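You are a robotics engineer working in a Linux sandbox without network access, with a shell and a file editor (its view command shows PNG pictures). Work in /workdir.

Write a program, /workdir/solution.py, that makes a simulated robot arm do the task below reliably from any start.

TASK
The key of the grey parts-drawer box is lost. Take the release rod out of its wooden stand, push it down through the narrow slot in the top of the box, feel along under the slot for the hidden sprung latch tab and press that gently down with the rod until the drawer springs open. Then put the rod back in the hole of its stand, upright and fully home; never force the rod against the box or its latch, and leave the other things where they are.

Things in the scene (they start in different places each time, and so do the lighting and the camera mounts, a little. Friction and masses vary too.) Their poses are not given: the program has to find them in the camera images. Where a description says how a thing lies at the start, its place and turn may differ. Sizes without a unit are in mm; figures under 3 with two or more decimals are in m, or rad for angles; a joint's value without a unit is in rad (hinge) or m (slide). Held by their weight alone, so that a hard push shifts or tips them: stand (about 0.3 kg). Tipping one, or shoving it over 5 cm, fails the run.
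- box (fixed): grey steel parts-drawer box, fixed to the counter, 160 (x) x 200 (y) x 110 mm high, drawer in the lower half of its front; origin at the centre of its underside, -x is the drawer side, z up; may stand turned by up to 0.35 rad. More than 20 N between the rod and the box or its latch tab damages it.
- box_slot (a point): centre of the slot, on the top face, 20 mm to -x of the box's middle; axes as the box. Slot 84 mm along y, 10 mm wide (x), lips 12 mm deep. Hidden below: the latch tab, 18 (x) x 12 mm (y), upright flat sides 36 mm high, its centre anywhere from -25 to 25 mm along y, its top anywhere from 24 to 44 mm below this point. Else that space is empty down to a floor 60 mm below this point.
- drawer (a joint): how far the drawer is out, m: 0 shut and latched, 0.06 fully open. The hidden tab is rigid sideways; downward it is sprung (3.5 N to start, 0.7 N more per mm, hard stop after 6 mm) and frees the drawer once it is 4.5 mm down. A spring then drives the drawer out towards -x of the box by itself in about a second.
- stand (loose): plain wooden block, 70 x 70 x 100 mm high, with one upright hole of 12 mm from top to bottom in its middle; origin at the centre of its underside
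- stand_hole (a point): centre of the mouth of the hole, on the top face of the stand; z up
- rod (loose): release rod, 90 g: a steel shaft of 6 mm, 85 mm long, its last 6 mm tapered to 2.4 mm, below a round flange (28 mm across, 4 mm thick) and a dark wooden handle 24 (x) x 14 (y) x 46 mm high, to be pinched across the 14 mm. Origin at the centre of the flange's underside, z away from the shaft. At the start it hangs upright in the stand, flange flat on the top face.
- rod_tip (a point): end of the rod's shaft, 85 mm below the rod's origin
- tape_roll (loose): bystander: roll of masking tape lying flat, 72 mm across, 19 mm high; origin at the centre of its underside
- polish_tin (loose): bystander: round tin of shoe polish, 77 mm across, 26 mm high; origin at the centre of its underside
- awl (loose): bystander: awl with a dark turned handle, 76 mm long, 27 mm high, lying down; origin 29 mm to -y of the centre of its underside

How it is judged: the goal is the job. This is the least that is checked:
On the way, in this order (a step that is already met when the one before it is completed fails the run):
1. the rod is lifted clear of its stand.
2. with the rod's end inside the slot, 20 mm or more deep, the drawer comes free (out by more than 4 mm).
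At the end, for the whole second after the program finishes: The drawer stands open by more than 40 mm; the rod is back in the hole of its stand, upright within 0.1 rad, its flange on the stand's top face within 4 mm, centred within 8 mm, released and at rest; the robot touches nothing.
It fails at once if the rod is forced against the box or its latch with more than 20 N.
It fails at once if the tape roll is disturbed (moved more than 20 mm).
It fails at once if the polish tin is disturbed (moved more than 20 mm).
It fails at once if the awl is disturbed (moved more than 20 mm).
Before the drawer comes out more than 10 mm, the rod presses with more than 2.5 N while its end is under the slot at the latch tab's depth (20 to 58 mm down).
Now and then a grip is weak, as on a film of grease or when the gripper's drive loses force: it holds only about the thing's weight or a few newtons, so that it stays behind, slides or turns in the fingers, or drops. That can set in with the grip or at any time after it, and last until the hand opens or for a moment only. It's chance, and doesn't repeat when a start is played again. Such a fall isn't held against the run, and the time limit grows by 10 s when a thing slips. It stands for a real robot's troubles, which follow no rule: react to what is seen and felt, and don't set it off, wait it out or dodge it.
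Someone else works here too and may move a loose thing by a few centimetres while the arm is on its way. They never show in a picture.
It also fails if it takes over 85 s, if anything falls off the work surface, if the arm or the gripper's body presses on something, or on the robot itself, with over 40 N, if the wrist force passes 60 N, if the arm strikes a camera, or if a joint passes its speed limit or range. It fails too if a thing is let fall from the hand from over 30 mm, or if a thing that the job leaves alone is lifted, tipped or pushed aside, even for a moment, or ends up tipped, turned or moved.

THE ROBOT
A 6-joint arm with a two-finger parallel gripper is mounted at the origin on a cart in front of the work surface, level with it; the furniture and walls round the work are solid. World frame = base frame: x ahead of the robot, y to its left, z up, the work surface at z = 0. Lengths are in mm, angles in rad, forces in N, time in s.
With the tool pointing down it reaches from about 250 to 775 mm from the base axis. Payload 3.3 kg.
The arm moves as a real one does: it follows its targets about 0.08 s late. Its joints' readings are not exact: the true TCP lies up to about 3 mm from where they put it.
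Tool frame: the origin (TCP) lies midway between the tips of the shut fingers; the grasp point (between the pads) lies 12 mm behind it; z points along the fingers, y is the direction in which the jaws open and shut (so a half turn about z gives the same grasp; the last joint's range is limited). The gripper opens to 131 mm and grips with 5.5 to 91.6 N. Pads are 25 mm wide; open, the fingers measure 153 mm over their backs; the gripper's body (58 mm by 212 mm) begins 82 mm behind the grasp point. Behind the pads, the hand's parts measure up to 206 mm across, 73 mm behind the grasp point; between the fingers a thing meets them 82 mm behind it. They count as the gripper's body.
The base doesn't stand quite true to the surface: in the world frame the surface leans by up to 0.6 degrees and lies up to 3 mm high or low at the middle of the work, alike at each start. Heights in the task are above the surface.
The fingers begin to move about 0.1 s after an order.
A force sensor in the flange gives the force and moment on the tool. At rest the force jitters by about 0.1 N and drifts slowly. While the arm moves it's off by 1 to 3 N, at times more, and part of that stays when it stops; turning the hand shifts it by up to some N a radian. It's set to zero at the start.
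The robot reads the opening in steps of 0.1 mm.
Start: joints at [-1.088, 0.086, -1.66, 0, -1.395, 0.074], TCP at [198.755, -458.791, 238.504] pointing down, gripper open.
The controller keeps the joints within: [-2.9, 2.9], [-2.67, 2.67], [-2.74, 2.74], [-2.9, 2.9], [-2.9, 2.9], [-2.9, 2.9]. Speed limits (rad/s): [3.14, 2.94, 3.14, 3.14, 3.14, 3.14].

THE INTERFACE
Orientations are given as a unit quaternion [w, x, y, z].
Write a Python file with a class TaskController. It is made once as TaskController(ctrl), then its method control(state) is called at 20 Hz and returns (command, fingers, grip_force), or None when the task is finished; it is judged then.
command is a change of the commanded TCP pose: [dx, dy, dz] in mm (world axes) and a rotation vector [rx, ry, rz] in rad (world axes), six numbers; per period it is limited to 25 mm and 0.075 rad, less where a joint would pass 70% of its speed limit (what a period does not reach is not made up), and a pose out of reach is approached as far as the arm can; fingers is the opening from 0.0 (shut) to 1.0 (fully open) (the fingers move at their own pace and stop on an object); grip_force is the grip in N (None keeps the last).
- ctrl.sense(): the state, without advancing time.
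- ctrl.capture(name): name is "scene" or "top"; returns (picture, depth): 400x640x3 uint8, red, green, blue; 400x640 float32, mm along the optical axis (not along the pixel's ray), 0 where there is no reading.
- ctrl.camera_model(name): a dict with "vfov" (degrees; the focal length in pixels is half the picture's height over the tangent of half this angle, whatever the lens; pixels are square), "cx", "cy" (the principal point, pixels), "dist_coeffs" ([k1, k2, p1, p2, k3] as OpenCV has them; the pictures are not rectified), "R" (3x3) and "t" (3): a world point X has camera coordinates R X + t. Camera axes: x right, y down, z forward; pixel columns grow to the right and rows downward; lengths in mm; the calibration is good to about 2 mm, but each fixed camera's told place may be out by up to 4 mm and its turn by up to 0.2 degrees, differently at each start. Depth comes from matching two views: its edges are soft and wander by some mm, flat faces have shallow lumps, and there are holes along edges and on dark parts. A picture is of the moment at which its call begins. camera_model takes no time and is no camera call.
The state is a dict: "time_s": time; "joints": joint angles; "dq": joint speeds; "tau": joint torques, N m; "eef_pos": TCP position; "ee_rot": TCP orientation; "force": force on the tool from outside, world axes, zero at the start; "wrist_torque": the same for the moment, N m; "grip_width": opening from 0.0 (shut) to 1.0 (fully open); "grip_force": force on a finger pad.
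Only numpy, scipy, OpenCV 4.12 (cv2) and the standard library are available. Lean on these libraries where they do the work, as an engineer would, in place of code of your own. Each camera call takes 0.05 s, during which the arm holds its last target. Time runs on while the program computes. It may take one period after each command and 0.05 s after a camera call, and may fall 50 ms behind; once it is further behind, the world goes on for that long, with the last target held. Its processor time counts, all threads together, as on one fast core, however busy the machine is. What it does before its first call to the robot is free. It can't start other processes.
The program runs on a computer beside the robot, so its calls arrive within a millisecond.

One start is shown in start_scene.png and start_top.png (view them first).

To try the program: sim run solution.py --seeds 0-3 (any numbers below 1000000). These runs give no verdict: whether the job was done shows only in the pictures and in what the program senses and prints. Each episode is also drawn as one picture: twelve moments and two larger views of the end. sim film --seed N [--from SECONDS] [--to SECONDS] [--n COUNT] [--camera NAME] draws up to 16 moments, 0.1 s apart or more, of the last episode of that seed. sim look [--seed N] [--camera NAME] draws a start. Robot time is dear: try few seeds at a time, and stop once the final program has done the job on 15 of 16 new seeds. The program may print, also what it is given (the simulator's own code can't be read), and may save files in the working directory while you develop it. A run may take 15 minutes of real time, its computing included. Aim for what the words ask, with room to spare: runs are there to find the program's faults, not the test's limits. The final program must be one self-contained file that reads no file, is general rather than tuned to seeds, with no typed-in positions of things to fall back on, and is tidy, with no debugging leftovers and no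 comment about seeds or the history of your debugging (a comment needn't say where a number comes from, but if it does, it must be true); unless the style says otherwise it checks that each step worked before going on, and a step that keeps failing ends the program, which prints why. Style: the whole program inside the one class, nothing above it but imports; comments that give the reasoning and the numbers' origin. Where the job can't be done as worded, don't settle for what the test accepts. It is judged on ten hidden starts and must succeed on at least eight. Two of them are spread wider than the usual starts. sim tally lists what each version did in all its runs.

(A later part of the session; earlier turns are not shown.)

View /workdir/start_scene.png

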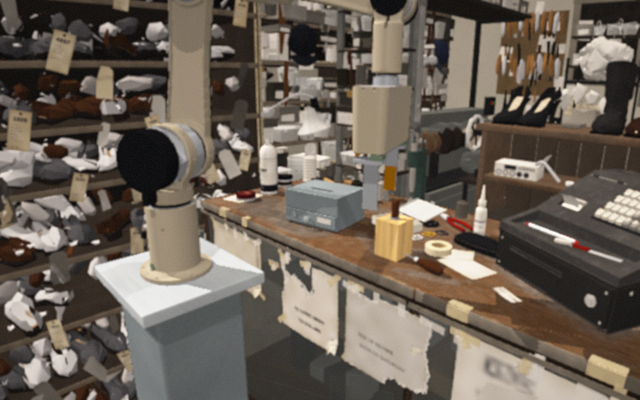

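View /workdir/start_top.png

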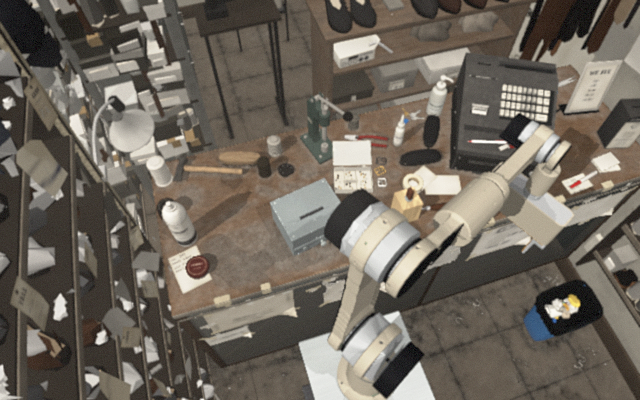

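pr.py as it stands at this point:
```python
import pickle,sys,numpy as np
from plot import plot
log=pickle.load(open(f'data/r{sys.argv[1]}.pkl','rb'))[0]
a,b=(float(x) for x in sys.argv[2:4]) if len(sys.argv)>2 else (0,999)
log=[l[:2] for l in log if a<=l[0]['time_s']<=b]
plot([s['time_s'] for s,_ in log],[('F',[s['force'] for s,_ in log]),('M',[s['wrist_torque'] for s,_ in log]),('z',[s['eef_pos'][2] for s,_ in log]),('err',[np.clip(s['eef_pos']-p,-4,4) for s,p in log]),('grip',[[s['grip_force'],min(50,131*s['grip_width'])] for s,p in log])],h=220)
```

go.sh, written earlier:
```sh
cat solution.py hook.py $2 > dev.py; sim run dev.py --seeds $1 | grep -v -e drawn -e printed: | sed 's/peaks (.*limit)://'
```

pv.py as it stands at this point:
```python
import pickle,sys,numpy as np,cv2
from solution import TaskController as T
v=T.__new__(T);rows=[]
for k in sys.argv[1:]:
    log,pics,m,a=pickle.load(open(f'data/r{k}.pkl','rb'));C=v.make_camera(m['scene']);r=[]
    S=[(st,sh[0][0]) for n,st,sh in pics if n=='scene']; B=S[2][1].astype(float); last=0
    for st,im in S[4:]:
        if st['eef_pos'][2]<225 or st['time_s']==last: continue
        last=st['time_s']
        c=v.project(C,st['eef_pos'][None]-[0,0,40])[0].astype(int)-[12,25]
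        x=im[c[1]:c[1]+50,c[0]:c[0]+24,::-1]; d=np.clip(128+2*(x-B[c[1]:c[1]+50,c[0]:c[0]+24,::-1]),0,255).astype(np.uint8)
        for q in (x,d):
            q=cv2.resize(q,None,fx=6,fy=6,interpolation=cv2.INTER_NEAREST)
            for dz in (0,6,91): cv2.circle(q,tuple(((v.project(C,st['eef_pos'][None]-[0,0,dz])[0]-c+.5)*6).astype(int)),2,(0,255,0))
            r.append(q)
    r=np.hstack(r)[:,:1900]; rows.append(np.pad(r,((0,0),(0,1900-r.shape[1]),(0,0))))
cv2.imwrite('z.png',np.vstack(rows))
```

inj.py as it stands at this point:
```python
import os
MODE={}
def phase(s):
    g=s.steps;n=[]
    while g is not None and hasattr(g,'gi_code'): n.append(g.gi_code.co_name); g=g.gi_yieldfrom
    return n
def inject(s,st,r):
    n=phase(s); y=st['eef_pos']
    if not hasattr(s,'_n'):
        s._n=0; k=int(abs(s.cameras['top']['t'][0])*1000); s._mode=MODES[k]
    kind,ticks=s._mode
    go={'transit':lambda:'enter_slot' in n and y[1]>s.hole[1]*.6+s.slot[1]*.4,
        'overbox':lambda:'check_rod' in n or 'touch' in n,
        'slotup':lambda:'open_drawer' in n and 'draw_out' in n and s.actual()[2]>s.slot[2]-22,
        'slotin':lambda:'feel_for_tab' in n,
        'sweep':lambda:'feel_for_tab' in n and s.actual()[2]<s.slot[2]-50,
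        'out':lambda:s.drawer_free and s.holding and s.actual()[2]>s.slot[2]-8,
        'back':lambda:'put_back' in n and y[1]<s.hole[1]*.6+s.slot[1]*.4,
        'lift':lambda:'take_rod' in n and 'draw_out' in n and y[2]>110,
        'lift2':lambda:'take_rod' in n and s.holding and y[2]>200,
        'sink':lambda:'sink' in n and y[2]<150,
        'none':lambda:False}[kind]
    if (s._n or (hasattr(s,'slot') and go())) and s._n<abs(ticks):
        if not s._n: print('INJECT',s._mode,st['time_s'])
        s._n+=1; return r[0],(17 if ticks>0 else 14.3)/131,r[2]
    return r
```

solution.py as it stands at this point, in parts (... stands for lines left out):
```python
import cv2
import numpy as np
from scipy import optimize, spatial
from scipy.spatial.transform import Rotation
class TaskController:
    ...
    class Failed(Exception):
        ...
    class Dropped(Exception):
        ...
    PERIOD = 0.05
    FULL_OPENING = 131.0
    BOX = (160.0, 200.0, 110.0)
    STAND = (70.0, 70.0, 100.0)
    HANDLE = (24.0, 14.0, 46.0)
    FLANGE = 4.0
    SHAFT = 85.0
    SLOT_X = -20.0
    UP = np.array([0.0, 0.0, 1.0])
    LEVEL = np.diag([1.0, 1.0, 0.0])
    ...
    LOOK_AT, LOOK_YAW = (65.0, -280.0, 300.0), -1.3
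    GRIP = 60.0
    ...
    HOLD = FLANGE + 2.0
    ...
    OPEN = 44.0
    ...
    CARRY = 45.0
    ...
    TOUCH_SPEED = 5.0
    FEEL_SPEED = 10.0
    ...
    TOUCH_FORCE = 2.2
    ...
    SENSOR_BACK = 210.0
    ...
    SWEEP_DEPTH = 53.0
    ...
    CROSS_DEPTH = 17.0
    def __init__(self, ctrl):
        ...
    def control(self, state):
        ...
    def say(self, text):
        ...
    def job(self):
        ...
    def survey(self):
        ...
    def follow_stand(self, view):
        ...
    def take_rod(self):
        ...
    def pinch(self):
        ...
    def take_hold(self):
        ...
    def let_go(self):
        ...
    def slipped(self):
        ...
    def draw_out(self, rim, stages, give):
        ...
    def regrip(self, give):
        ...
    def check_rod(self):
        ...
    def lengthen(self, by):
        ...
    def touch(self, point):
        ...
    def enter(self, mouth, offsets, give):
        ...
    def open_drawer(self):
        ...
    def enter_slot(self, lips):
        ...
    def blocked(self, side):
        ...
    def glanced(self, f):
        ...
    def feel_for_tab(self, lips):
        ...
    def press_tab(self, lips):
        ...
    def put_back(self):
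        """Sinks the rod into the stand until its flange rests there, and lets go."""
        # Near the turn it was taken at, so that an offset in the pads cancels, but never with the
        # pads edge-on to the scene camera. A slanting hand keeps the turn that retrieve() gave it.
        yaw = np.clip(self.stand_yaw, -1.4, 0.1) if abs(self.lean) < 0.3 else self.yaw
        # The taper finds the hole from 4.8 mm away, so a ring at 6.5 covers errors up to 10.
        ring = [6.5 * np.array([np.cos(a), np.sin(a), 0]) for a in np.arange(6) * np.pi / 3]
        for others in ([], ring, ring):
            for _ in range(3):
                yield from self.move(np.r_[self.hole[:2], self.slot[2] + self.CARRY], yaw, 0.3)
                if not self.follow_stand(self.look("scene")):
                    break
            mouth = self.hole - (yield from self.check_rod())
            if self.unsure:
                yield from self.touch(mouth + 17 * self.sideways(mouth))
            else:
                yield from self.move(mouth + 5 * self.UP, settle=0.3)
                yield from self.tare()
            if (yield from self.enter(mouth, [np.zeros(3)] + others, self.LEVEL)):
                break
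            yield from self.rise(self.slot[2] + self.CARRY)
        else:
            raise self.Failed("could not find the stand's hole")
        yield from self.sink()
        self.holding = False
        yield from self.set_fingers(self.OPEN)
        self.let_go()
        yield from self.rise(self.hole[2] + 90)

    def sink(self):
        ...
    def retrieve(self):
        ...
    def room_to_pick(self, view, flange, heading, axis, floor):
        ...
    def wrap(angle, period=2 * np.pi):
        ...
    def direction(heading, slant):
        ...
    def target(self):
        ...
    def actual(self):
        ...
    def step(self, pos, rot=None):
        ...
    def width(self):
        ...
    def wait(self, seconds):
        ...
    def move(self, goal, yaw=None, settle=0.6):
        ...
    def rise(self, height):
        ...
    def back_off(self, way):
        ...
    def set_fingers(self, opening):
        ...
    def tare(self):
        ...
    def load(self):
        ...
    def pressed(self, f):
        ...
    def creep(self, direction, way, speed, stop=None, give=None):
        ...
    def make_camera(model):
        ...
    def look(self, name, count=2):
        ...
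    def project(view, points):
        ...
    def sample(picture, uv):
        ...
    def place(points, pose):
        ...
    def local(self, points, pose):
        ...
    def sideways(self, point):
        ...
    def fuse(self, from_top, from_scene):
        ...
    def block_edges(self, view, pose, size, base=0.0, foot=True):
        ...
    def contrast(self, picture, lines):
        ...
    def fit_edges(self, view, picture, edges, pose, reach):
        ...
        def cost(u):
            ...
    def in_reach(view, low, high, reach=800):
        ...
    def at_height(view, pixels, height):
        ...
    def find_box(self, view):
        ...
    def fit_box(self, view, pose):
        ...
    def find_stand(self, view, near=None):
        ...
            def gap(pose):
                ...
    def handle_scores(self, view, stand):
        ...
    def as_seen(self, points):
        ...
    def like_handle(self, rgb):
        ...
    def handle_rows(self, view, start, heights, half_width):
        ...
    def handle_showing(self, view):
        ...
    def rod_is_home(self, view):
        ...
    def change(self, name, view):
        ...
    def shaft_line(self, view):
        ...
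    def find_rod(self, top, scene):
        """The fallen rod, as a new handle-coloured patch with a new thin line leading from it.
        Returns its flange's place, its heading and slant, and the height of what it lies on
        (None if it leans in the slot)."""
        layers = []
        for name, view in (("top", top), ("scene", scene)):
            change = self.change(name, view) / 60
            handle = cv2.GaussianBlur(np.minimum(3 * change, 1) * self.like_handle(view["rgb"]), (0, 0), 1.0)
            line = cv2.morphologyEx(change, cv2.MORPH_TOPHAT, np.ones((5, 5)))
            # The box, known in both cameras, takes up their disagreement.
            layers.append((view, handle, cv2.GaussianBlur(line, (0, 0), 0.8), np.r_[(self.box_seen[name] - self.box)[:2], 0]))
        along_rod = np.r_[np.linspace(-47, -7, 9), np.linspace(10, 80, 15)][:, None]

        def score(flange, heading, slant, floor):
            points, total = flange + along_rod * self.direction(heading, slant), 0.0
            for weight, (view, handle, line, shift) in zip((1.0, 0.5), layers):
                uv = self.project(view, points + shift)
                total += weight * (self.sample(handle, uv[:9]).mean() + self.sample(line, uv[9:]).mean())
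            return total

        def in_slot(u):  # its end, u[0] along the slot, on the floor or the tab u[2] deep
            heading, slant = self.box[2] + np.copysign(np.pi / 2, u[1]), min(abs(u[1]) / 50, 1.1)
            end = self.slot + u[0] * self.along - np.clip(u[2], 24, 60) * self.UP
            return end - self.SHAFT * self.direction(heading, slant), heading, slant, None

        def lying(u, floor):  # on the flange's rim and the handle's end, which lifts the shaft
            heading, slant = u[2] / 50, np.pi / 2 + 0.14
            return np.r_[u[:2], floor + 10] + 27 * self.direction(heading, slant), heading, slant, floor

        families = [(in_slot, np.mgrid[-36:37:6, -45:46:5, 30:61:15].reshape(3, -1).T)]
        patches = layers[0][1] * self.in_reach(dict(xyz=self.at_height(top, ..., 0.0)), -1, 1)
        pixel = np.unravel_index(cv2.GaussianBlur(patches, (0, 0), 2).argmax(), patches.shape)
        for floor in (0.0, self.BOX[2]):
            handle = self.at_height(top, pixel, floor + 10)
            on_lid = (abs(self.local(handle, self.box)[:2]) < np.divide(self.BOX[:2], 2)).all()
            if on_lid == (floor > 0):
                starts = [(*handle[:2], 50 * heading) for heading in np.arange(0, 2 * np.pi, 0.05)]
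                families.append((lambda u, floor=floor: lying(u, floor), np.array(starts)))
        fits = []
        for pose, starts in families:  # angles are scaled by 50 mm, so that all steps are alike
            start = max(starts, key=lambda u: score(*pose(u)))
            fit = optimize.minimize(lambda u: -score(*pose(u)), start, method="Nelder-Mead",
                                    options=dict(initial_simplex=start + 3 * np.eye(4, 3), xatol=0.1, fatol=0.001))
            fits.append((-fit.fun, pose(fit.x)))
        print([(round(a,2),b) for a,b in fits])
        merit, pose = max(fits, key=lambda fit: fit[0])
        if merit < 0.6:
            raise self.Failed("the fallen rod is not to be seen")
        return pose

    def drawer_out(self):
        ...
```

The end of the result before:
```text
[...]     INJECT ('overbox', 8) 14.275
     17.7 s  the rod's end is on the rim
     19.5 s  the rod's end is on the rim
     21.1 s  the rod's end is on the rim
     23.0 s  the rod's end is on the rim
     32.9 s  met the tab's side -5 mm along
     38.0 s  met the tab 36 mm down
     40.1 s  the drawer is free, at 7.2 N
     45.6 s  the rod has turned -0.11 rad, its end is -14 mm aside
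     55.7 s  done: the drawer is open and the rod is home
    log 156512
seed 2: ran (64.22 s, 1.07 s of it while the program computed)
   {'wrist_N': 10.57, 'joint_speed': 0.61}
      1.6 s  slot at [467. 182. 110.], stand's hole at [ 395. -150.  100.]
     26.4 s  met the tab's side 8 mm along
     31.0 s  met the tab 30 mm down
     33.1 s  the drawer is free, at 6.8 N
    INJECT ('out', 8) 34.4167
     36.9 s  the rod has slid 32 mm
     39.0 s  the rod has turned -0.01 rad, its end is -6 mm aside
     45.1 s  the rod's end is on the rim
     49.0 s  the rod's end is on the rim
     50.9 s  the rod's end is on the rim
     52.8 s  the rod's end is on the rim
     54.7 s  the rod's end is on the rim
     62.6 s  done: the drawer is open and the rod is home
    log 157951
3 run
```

```bash
cd /workdir; python3 pv.py 157951 156512; cp z.png z1.png; python3 - <<'E'
import pickle,numpy as np,cv2
log,pics,m,a=pickle.load(open('data/r159263.pkl','rb'))
cv2.imwrite('z.png',cv2.resize(np.hstack([[p for p in pics if p[0]==n][-1][2][0][0][110:290,180:460,::-1] for n in('top','scene')]),None,fx=3,fy=3,interpolation=cv2.INTER_CUBIC))
log,pics,m,a=pickle.load(open('data/r157951.pkl','rb'))
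print(a['hole'],a['stand_seen'],a['stand_yaw'])
for s,p in log:
    if 39<s['time_s']<63 and int(s['time_s']*20)%10==0: print(round(s['time_s'],1),s['eef_pos'].round(1),round(s['grip_width']*131,1),s['force'].round(1))
E
```

View /workdir/z.png

View /workdir/z1.png

```text
[ 395.15721522 -150.34794795   98.12911904] [ 390.48564086 -151.00884938    1.75778971] 0.5235987755982988
39.5 [ 398.3 -151.8  245.3] 13.1 [-0.1  1.1 -0.9]
40.0 [ 399.9 -152.2  245.3] 13.1 [-1.   1.3 -0.3]
40.5 [ 402.3 -152.   244.1] 13.1 [-1.3  2.3 -0.2]
41.0 [ 412.  -161.9  232. ] 13.1 [-0.1  1.6 -0.8]
41.5 [ 412.6 -162.3  233.5] 13.1 [-0.1  0.7 -1.1]
42.0 [ 412.4 -162.2  231.1] 13.1 [-0.6  1.5 -0.8]
42.5 [ 412.1 -162.1  228.6] 13.1 [ 0.2  1.  -0.2]
43.0 [ 412.  -162.1  225.2] 13.1 [-0.3  0.8 -1. ]
43.5 [ 411.3 -161.9  225.3] 13.1 [-0.5  1.5 -0.4]
44.0 [ 399.8 -150.1  228.9] 13.1 [ 0.1  0.7 -1.4]
44.5 [ 399.8 -149.8  227.6] 13.1 [-0.6  0.7 -1. ]
45.0 [ 400.  -149.9  224.5] 13.1 [-0.9  1.2  1.6]
45.5 [ 398.9 -149.5  229. ] 13.1 [-0.3  1.2 -3.1]
46.0 [ 401.  -150.1  281.6] 13.1 [-0.1  1.1 -1.3]
47.0 [ 399.5 -149.9  238.6] 13.1 [ 0.7  0.8 -1.6]
47.5 [ 400.3 -150.1  229.3] 13.1 [-0.8  0.8 -0.7]
48.0 [ 401.9 -151.3  228.8] 13.1 [-0.1  1.3 -0.7]
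48.5 [ 401.3 -151.2  227. ] 13.1 [ 0.   1.1 -0.4]
49.0 [ 401.2 -151.1  224.4] 13.1 [-0.3  1.4  2.1]
49.5 [ 404.8 -152.2  228.3] 13.1 [ 0.2  1.  -0.6]
50.0 [ 408.  -151.4  228. ] 13.1 [-0.6  1.1 -0.8]
50.5 [ 407.1 -150.9  225.9] 13.1 [-0.1  1.1 -0.7]
51.0 [ 407.5 -151.   224.4] 13.1 [-0.1  1.1  0.7]
51.5 [ 405.4 -145.4  228.7] 13.1 [-0.2  1.3 -0.9]
52.0 [ 403.9 -145.   227.1] 13.1 [ 0.2  1.1 -0.5]
52.5 [ 404.1 -145.   225.2] 13.1 [-0.   1.2 -0.7]
53.0 [ 403.7 -144.9  225.8] 13.1 [ 0.3  1.1 -1. ]
53.5 [ 398.5 -145.5  228.7] 13.1 [ 0.1  1.4 -1.4]
54.0 [ 396.9 -145.2  227. ] 13.1 [-0.1  1.1 -0.7]
54.5 [ 397.7 -145.4  224.9] 13.1 [-0.3  1.2 -0.8]
55.0 [ 397.3 -145.3  226.1] 13.1 [-0.2  1.5 -1. ]
55.5 [ 394.5 -151.5  227.6] 13.1 [-0.2  1.4 -1.1]
56.0 [ 394.3 -151.3  225.8] 13.1 [-0.6  0.9 -1. ]
56.5 [ 394.5 -151.3  223.4] 13.1 [-0.1  1.4 -1.1]
57.0 [ 394.6 -151.1  220.2] 13.1 [-0.   0.7 -0.4]
57.5 [ 395.1 -151.6  217.8] 13.1 [-0.4  1.2 -0.2]
58.0 [ 394.7 -153.3  205.9] 13.1 [-0.6  0.9 -0.4]
58.5 [ 394.8 -153.4  188.6] 13.1 [-0.3  1.2 -0.5]
59.0 [ 394.8 -153.4  179.6] 13.1 [-0.3  1.4 -1. ]
59.5 [ 394.8 -153.4  168.1] 13.1 [-0.1  0.9 -0.8]
60.0 [ 394.9 -153.4  155.6] 13.1 [-0.4  1.6 -0.8]
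60.5 [ 395.2 -153.6  143.9] 13.1 [ 0.2  1.8 -0.8]
61.0 [ 395.9 -153.8  141.7] 13.1 [-0.5  1.2 -0.9]
61.5 [ 397.9 -153.4  140.7] 13.1 [-0.3  0.9  0.6]
62.0 [ 397.7 -153.2  140.5] 43.7 [-0.3  1.2  0.2]
62.5 [ 396.3 -152.8  184.2] 44.0 [-0.4  1.6  1. ]
```

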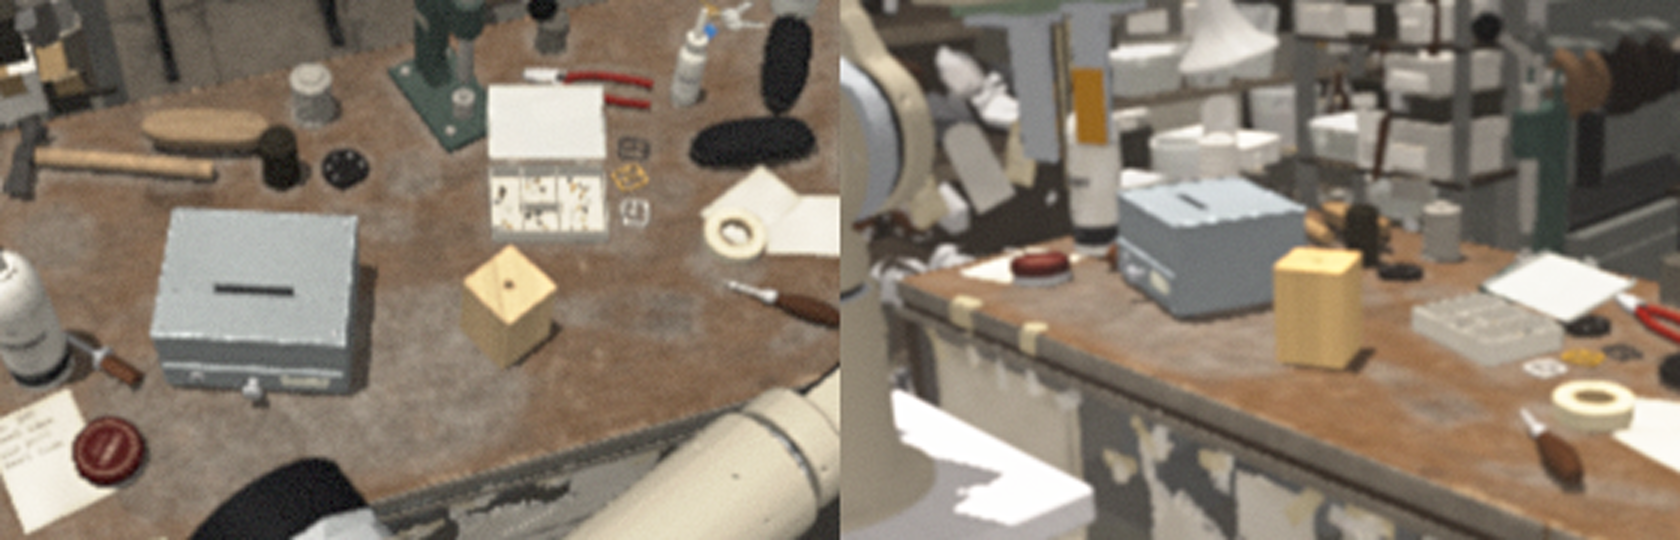

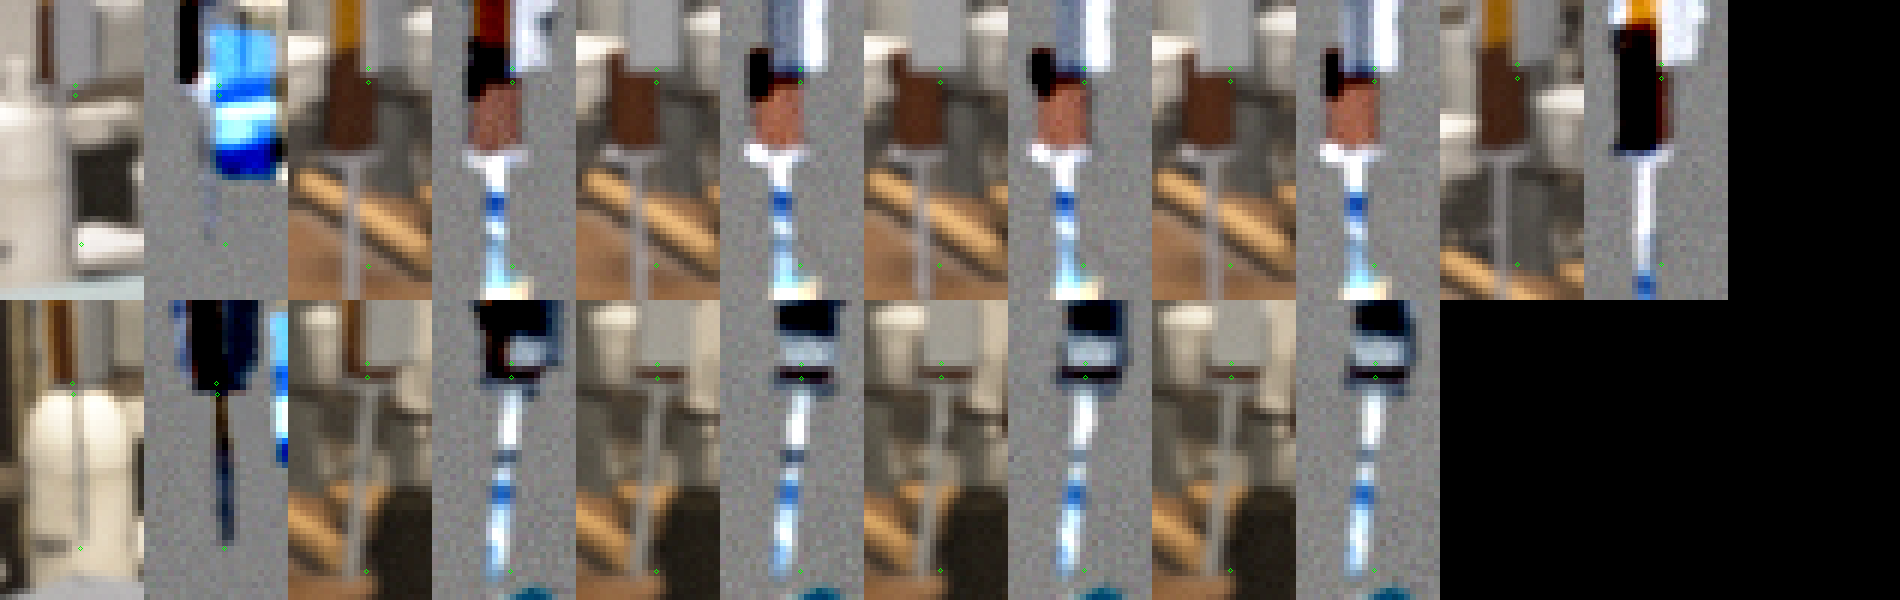

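```bash
cd /workdir; cat > fr.py <<'E'
import pickle,sys,numpy as np,cv2
from solution import TaskController as T
rows=[]
for k in sys.argv[1:]:
    log,pics,m,a=pickle.load(open(f'data/r{k}.pkl','rb'))
    v=T.__new__(T); v.__dict__.update(a); v.cameras={n:v.make_camera(m[n]) for n in m}
    class C:
        def capture(s,n): return s.q.pop(0)
    v.ctrl=C()
    def L(i): v.ctrl.q=[pics[i][2][0],pics[i+1][2][0]]; return v.look(pics[i][0])
    f,t,s=L(0),L(2),L(4); v.before=dict(top=[t['rgb']],scene=[f['rgb'],s['rgb']]); b=v.find_box(t); v.box_seen=dict(top=b,scene=v.fit_box(s,b))
    i=[i for i in range(6,len(pics)) if pics[i][0]=='top' and pics[i][1]['eef_pos'][0]<100][0]
    t,s=L(i),L(i+2)
    import time;t0=time.time()
    try: fl,h,sl,floor=v.find_rod(t,s)
    except Exception as e: print(e); continue
    print(time.time()-t0); ax=v.direction(h,sl); r=[]
    for n,w in(('top',t),('scene',s)):
        c=v.project(w,fl[None])[0].astype(int)-40
        for q in (w['rgb'][...,::-1],np.dstack([v.change(n,w)*4]*2+[v.like_handle(w['rgb'])*200])):
            im=cv2.resize(q[c[1]:c[1]+80,c[0]:c[0]+80].astype(np.uint8),None,fx=5,fy=5,interpolation=cv2.INTER_NEAREST)
            for d in (-50,0,85): cv2.circle(im,tuple(((v.project(w,(fl+d*ax)[None])[0]-c+.5)*5).astype(int)),3,(0,255,0))
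            r.append(im)
    rows.append(np.hstack(r))
cv2.imwrite('z.png',np.vstack(rows))
E
python3 fr.py 159263
```

View /workdir/z.png

```text
[(np.float64(0.09), (array([527.7285586 ,  84.23544684, 108.21453761]), np.float64(1.2354143397373443), np.float64(0.7869629635583371), None)), (np.float64(1.63), (array([543.08075917, 315.23179281,  13.7676641 ]), np.float64(4.054390448597046), 1.7107963267948967, 0.0))]
0.44081711769104004
```

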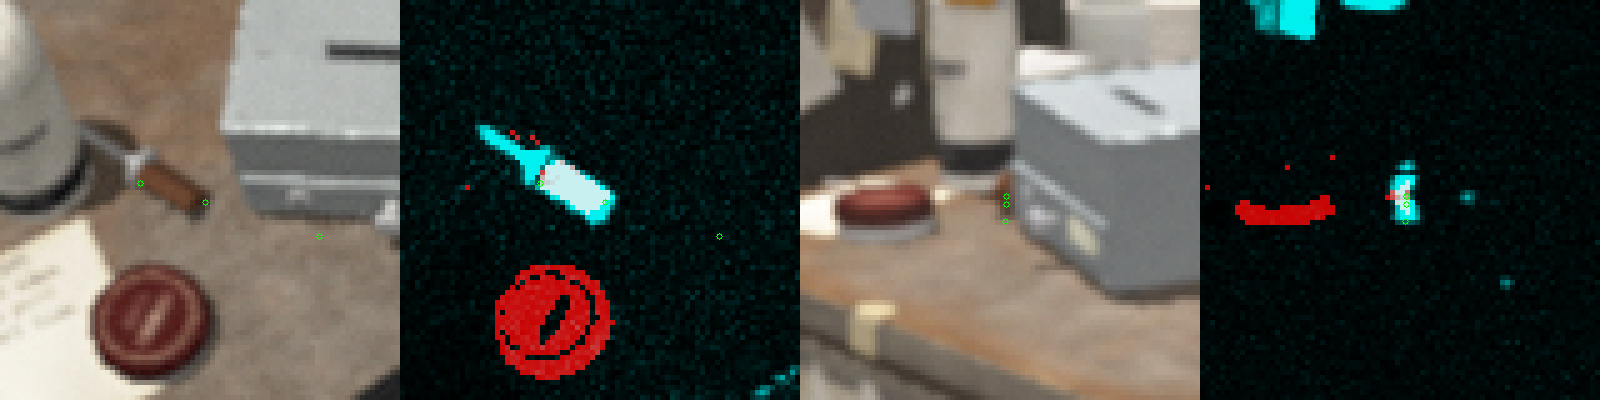

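```bash
cd /workdir; python3 - <<'E'
s=open('solution.py').read()
def R(a,b):
    global s
    assert s.count(a)==1,(a,s.count(a))
    s=s.replace(a,b)
R("""            line = cv2.morphologyEx(change, cv2.MORPH_TOPHAT, np.ones((5, 5)))
""","""            grey = view["rgb"][..., 2] > 0.8 * view["rgb"][..., 0]  # steel, not its shadow on the counter
            line = cv2.morphologyEx(change * grey, cv2.MORPH_TOPHAT, np.ones((7, 7)))
""")
R("zip((1.0, 0.5), layers):","zip((1.0, 0.25), layers):  # from the side it may be hidden")
R("""        ring = [6.5 * np.array([np.cos(a), np.sin(a), 0]) for a in np.arange(6) * np.pi / 3]
        for others in ([], ring, ring):""","""        # The first two spots lie along the scene camera's line of sight, where it is least sure.
        ring = 6.5 * Rotation.from_euler("z", [90, 270, 30, 210, 150, 330], degrees=True).apply(self.sideways(self.hole))
        for others in (ring[:2], ring, 1.8 * ring):""")
R("[np.zeros(3)] + others","[np.zeros(3), *others]")
open('solution.py','w').write(s)
E
python3 fr.py 159263
sed -i "s/y\[1\]>s.hole\[1\]\*.6+s.slot\[1\]\*.4/y[1]>s.hole[1]*.88+s.slot[1]*.12/; s/y\[1\]<s.hole\[1\]\*.6+s.slot\[1\]\*.4/y[1]<s.hole[1]*.3+s.slot[1]*.7/; s/(17 if/(30 if/" inj.py
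(cat inj.py; echo "MODES={151836:('transit',8),159408:('back',8),160111:('out',25),142128:('lift',20)}") > i1.py; sh go.sh 5,7,8,11 i1.py
```

```text
[(np.float64(0.1), (array([527.82000152,  84.4977996 , 108.73228121]), np.float64(1.2354143397373443), np.float64(0.7966228677303852), None)), (np.float64(1.54), (array([579.96802305, 350.35603577,  13.7676641 ]), np.float64(0.7129426444292934), 1.7107963267948967, 0.0))]
0.32623863220214844
seed 5: ran (19.31 s, 1.16 s of it while the program computed)
   {'wrist_N': 7.93, 'joint_speed': 0.58}
      1.4 s  slot at [550.  84. 110.], stand's hole at [ 464. -317.  100.]
    INJECT ('transit', 8) 13.8
     14.4 s  the rod has left the fingers
    [(np.float64(0.06), (array([550.01793514,  83.4926483 , 145.04110715]), np.float64(1.4165326237399931), np.float64(0.2525020826308627), None)), (np.float64(1.24), (array([481.81085525, -64.50055632,  13.7676641 ]), np.float64(4.277514167771194), 1.7107963267948967, 0.0))]
     17.4 s  the rod is at [482. -65.  14.], 1.7 rad from upright
     17.4 s  stopped: the rod has fallen where the hand has no room to pick it up
    log 151836
seed 7: ran (40.29 s, 1.34 s of it while the program computed)
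   {'wrist_N': 8.78, 'joint_speed': 0.33}
      1.5 s  slot at [560. 110. 110.], stand's hole at [ 452. -227.  100.]
     26.4 s  met the tab's side -5 mm along
     30.6 s  met the tab 27 mm down
     32.7 s  the drawer is free, at 7.6 N
    INJECT ('back', 8) 35.475
     36.1 s  the rod has left the fingers
    [(np.float64(0.06), (array([559.93579259, 111.8916815 , 160.34171101]), np.float64(1.3817799317478348), np.float64(0.418231696014645), None)), (np.float64(2.11), (array([ 429.36332235, -154.21348666,   13.7676641 ]), np.float64(0.9217284179464239), 1.7107963267948967, 0.0))]
     38.6 s  the rod is at [ 429. -154.   14.], 1.7 rad from upright
     38.6 s  stopped: the rod has fallen where the hand has no room to pick it up
    log 159408
seed 8: stopped at 74.38 s: the program stopped with an error, or used up its computing time (74.38 s, 1.23 s of it while the program computed)
   {'wrist_N': 9.42, 'joint_speed': 0.72}
    Traceback (most recent call last):
      File "/workdir/dev.py", line 920, in control
        _pk.dump((s._log,s._pics,m,{a:b for a,b in vars(s).items() if isinstance(b,(np.ndarray,float))}),open(f'data/r{k}.pkl','wb'))
        ~~~~~~~~^^^^^^^^^^^^^^^^^^^^^^^^^^^^^^^^^^^^^^^^^^^^^^^^^^^^^^^^^^^^^^^^^^^^^^^^^^^^^^^^^^^^^^^^^^^^^^^^^^^^^^^^^^^^^^^^^^^^^
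    OSError: [Errno 27] File too large
      1.5 s  slot at [473.  84. 110.], stand's hole at [ 417. -302.  100.]
     23.2 s  met the tab 36 mm down
     25.3 s  the drawer is free, at 7.2 N
    INJECT ('out', 25) 26.8167
     28.3 s  the rod has left the fingers
    [(np.float64(1.56), (array([480.4267268 ,  47.04183838, 125.39879399]), np.float64(1.7702956602048052), np.float64(1.0714460073620409), None)), (np.float64(1.99), (array([481.65174597,  44.76024377, 123.7676641 ]), np.float64(1.972916649502061), 1.7107963267948967, 110.0))]
     31.0 s  the rod is at [482.  45. 124.], 1.7 rad from upright
     43.3 s  the rod has turned 0.35 rad, its end is 35 mm aside
     51.0 s  the rod's end is on the rim
     52.8 s  the rod's end is on the rim
     54.6 s  the rod's end is on the rim
     55.9 s  the rod has slid 0 mm
     57.2 s  the rod has turned 0.08 rad, its end is 3 mm aside
     64.4 s  the rod's end is on the rim
     66.1 s  the rod's end is on the rim
     74.2 s  done: the drawer is open and the rod is home
    log 160111
seed 11: ran (55.28 s, 1.02 s of it while the program computed)
   {'wrist_N': 20.54, 'joint_speed': 0.34}
      1.4 s  slot at [515.  62. 110.], stand's hole at [ 441. -291.  100.]
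    INJECT ('lift', 20) 9.8167
     10.6 s  weak grip: the rod has slid 30 mm, the pads press with 0 N
     17.2 s  gripped afresh
     34.6 s  met the tab's side -8 mm along
     38.8 s  met the tab 26 mm down
     40.9 s  the drawer is free, at 6.9 N
     53.7 s  done: the drawer is open and the rod is home
    log 142128
4 run
```

```bash
cd /workdir; python3 pr.py 142128 9 19; sim film --seed 8 --from 30 --to 74 --n 12 --camera scene; python3 - <<'E'
import pickle,numpy as np
log=pickle.load(open('data/r142128.pkl','rb'))[0]
F=np.array([s['force'] for s,_ in log]);t=np.array([s['time_s'] for s,_ in log]);i=np.argsort(-F[:,2])[:5];print(t[i],F[i])
E
sed -i 's/r=s.c.capture(n); s.o._pics.append((n,getattr(s.o,.state.,None),\[r\])); return r/r=s.c.capture(n); st=s.o.state; s.o._pics.append((n,st,[(r[0],r[1] if st["eef_pos"][0]<250 else None)])); return r/' hook.py; rm data/r160111.pkl
```

View /workdir/pl.png

```text
picture: /workdir/pics/part_0_8.png
[11.1167 11.1667 11.2167 11.2667 16.0167] [[-0.41426171  1.58466262 21.75099116]
 [-0.80556554  1.58382489 21.46932249]
 [-0.90026207  1.32295746 18.06321979]
 [ 1.14081831  0.46628891 13.76238127]
 [ 0.26120397  1.10306769  9.0907409 ]]
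```

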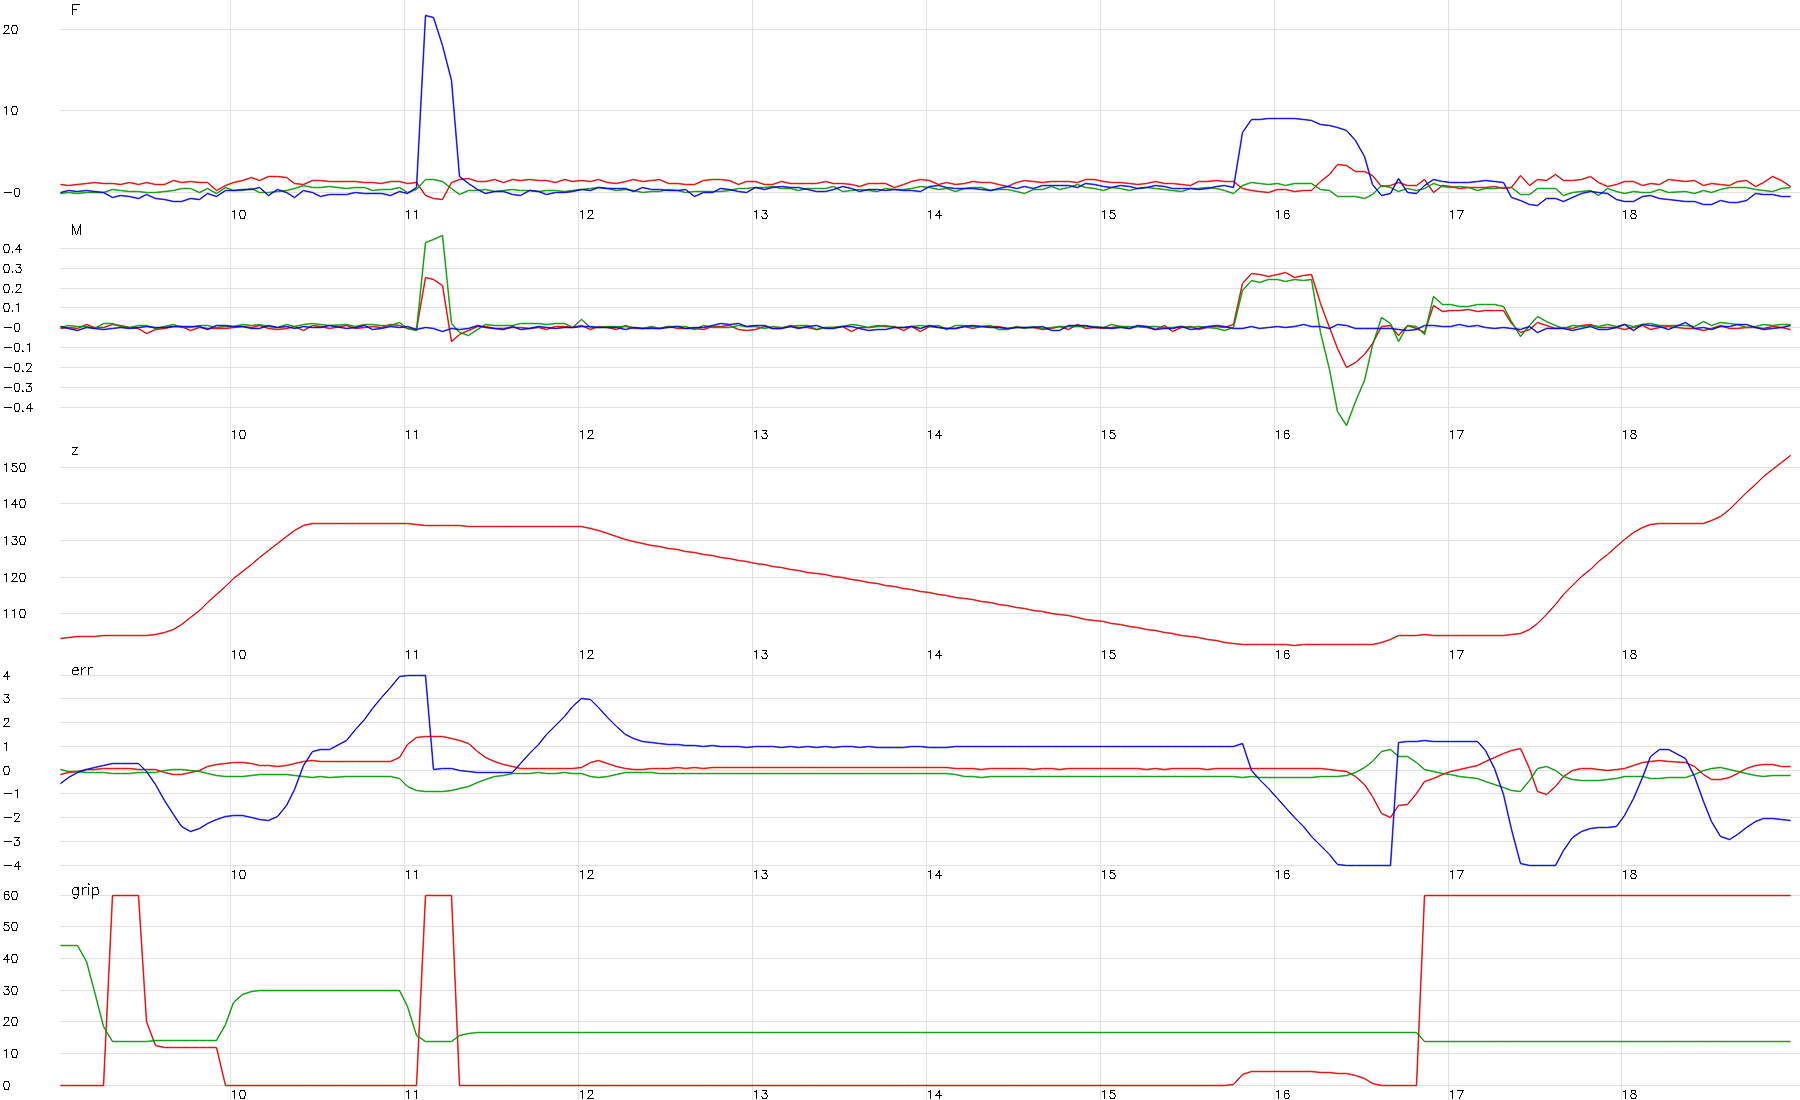

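View /workdir/pics/part_0_8.png

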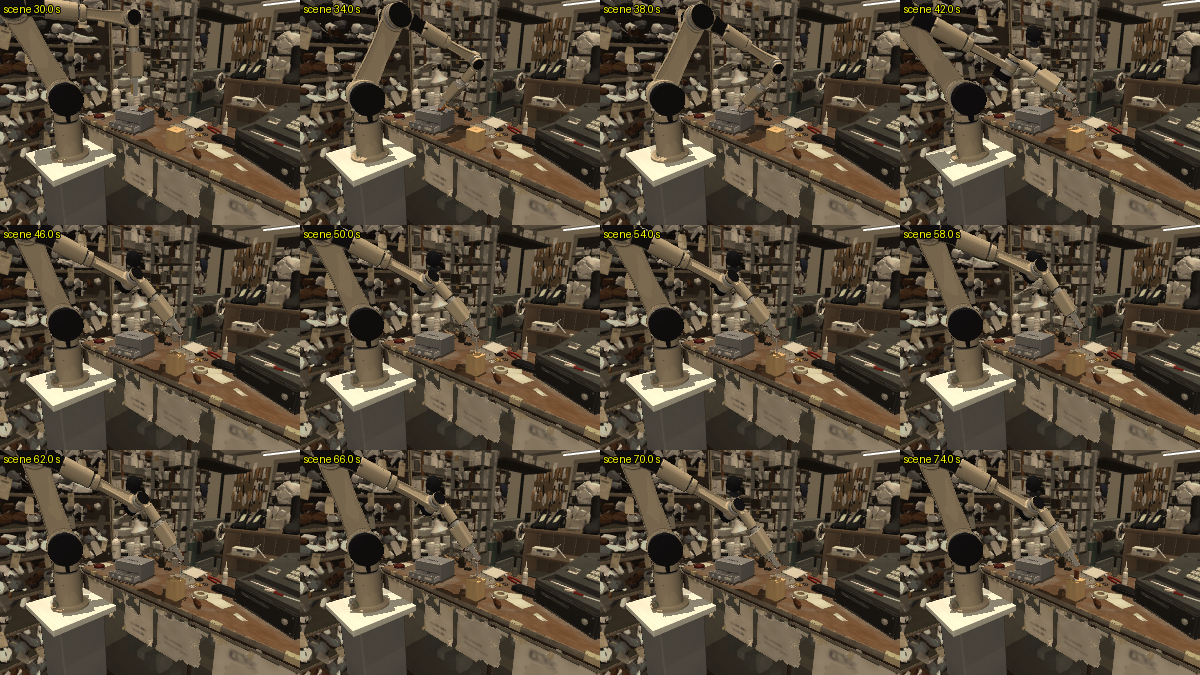

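```bash
cd /workdir; python3 fr.py 151836 159408 159263; cp z.png z1.png; sed -i 's/np.pi \/ 2 + 0.14/np.pi \/ 2 - 0.15/; s/floor + 10\] + 27/floor + 18] + 27/' solution.py; python3 fr.py 151836 159408 159263
```

View /workdir/z.png

```text
[(np.float64(0.06), (array([550.01793514,  83.4926483 , 145.04110715]), np.float64(1.4165326237399931), np.float64(0.2525020826308627), None)), (np.float64(1.24), (array([481.81085525, -64.50055632,  13.7676641 ]), np.float64(4.277514167771194), 1.7107963267948967, 0.0))]
0.6697971820831299
[(np.float64(0.06), (array([559.93579259, 111.8916815 , 160.34171101]), np.float64(1.3817799317478348), np.float64(0.418231696014645), None)), (np.float64(2.11), (array([ 429.36332235, -154.21348666,   13.7676641 ]), np.float64(0.9217284179464239), 1.7107963267948967, 0.0))]
0.5352504253387451
[(np.float64(0.1), (array([527.82000152,  84.4977996 , 108.73228121]), np.float64(1.2354143397373443), np.float64(0.7966228677303852), None)), (np.float64(1.54), (array([579.96802305, 350.35603577,  13.7676641 ]), np.float64(0.7129426444292934), 1.7107963267948967, 0.0))]
0.5092532634735107
[(np.float64(0.06), (array([550.01793514,  83.4926483 , 145.04110715]), np.float64(1.4165326237399931), np.float64(0.2525020826308627), None)), (np.float64(1.12), (array([480.94114521, -65.65083167,  13.96517042]), np.float64(4.444006761167629), 1.4207963267948966, 0.0))]
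0.44585323333740234
[(np.float64(0.06), (array([559.93579259, 111.8916815 , 160.34171101]), np.float64(1.3817799317478348), np.float64(0.418231696014645), None)), (np.float64(1.98), (array([ 428.98451039, -154.1465769 ,   13.96517042]), np.float64(0.7612502630006568), 1.4207963267948966, 0.0))]
0.5757529735565186
[(np.float64(0.1), (array([527.82000152,  84.4977996 , 108.73228121]), np.float64(1.2354143397373443), np.float64(0.7966228677303852), None)), (np.float64(1.8), (array([575.86626012, 346.67852249,  13.96517042]), np.float64(0.6356210858205777), 1.4207963267948966, 0.0))]
0.4755394458770752
```

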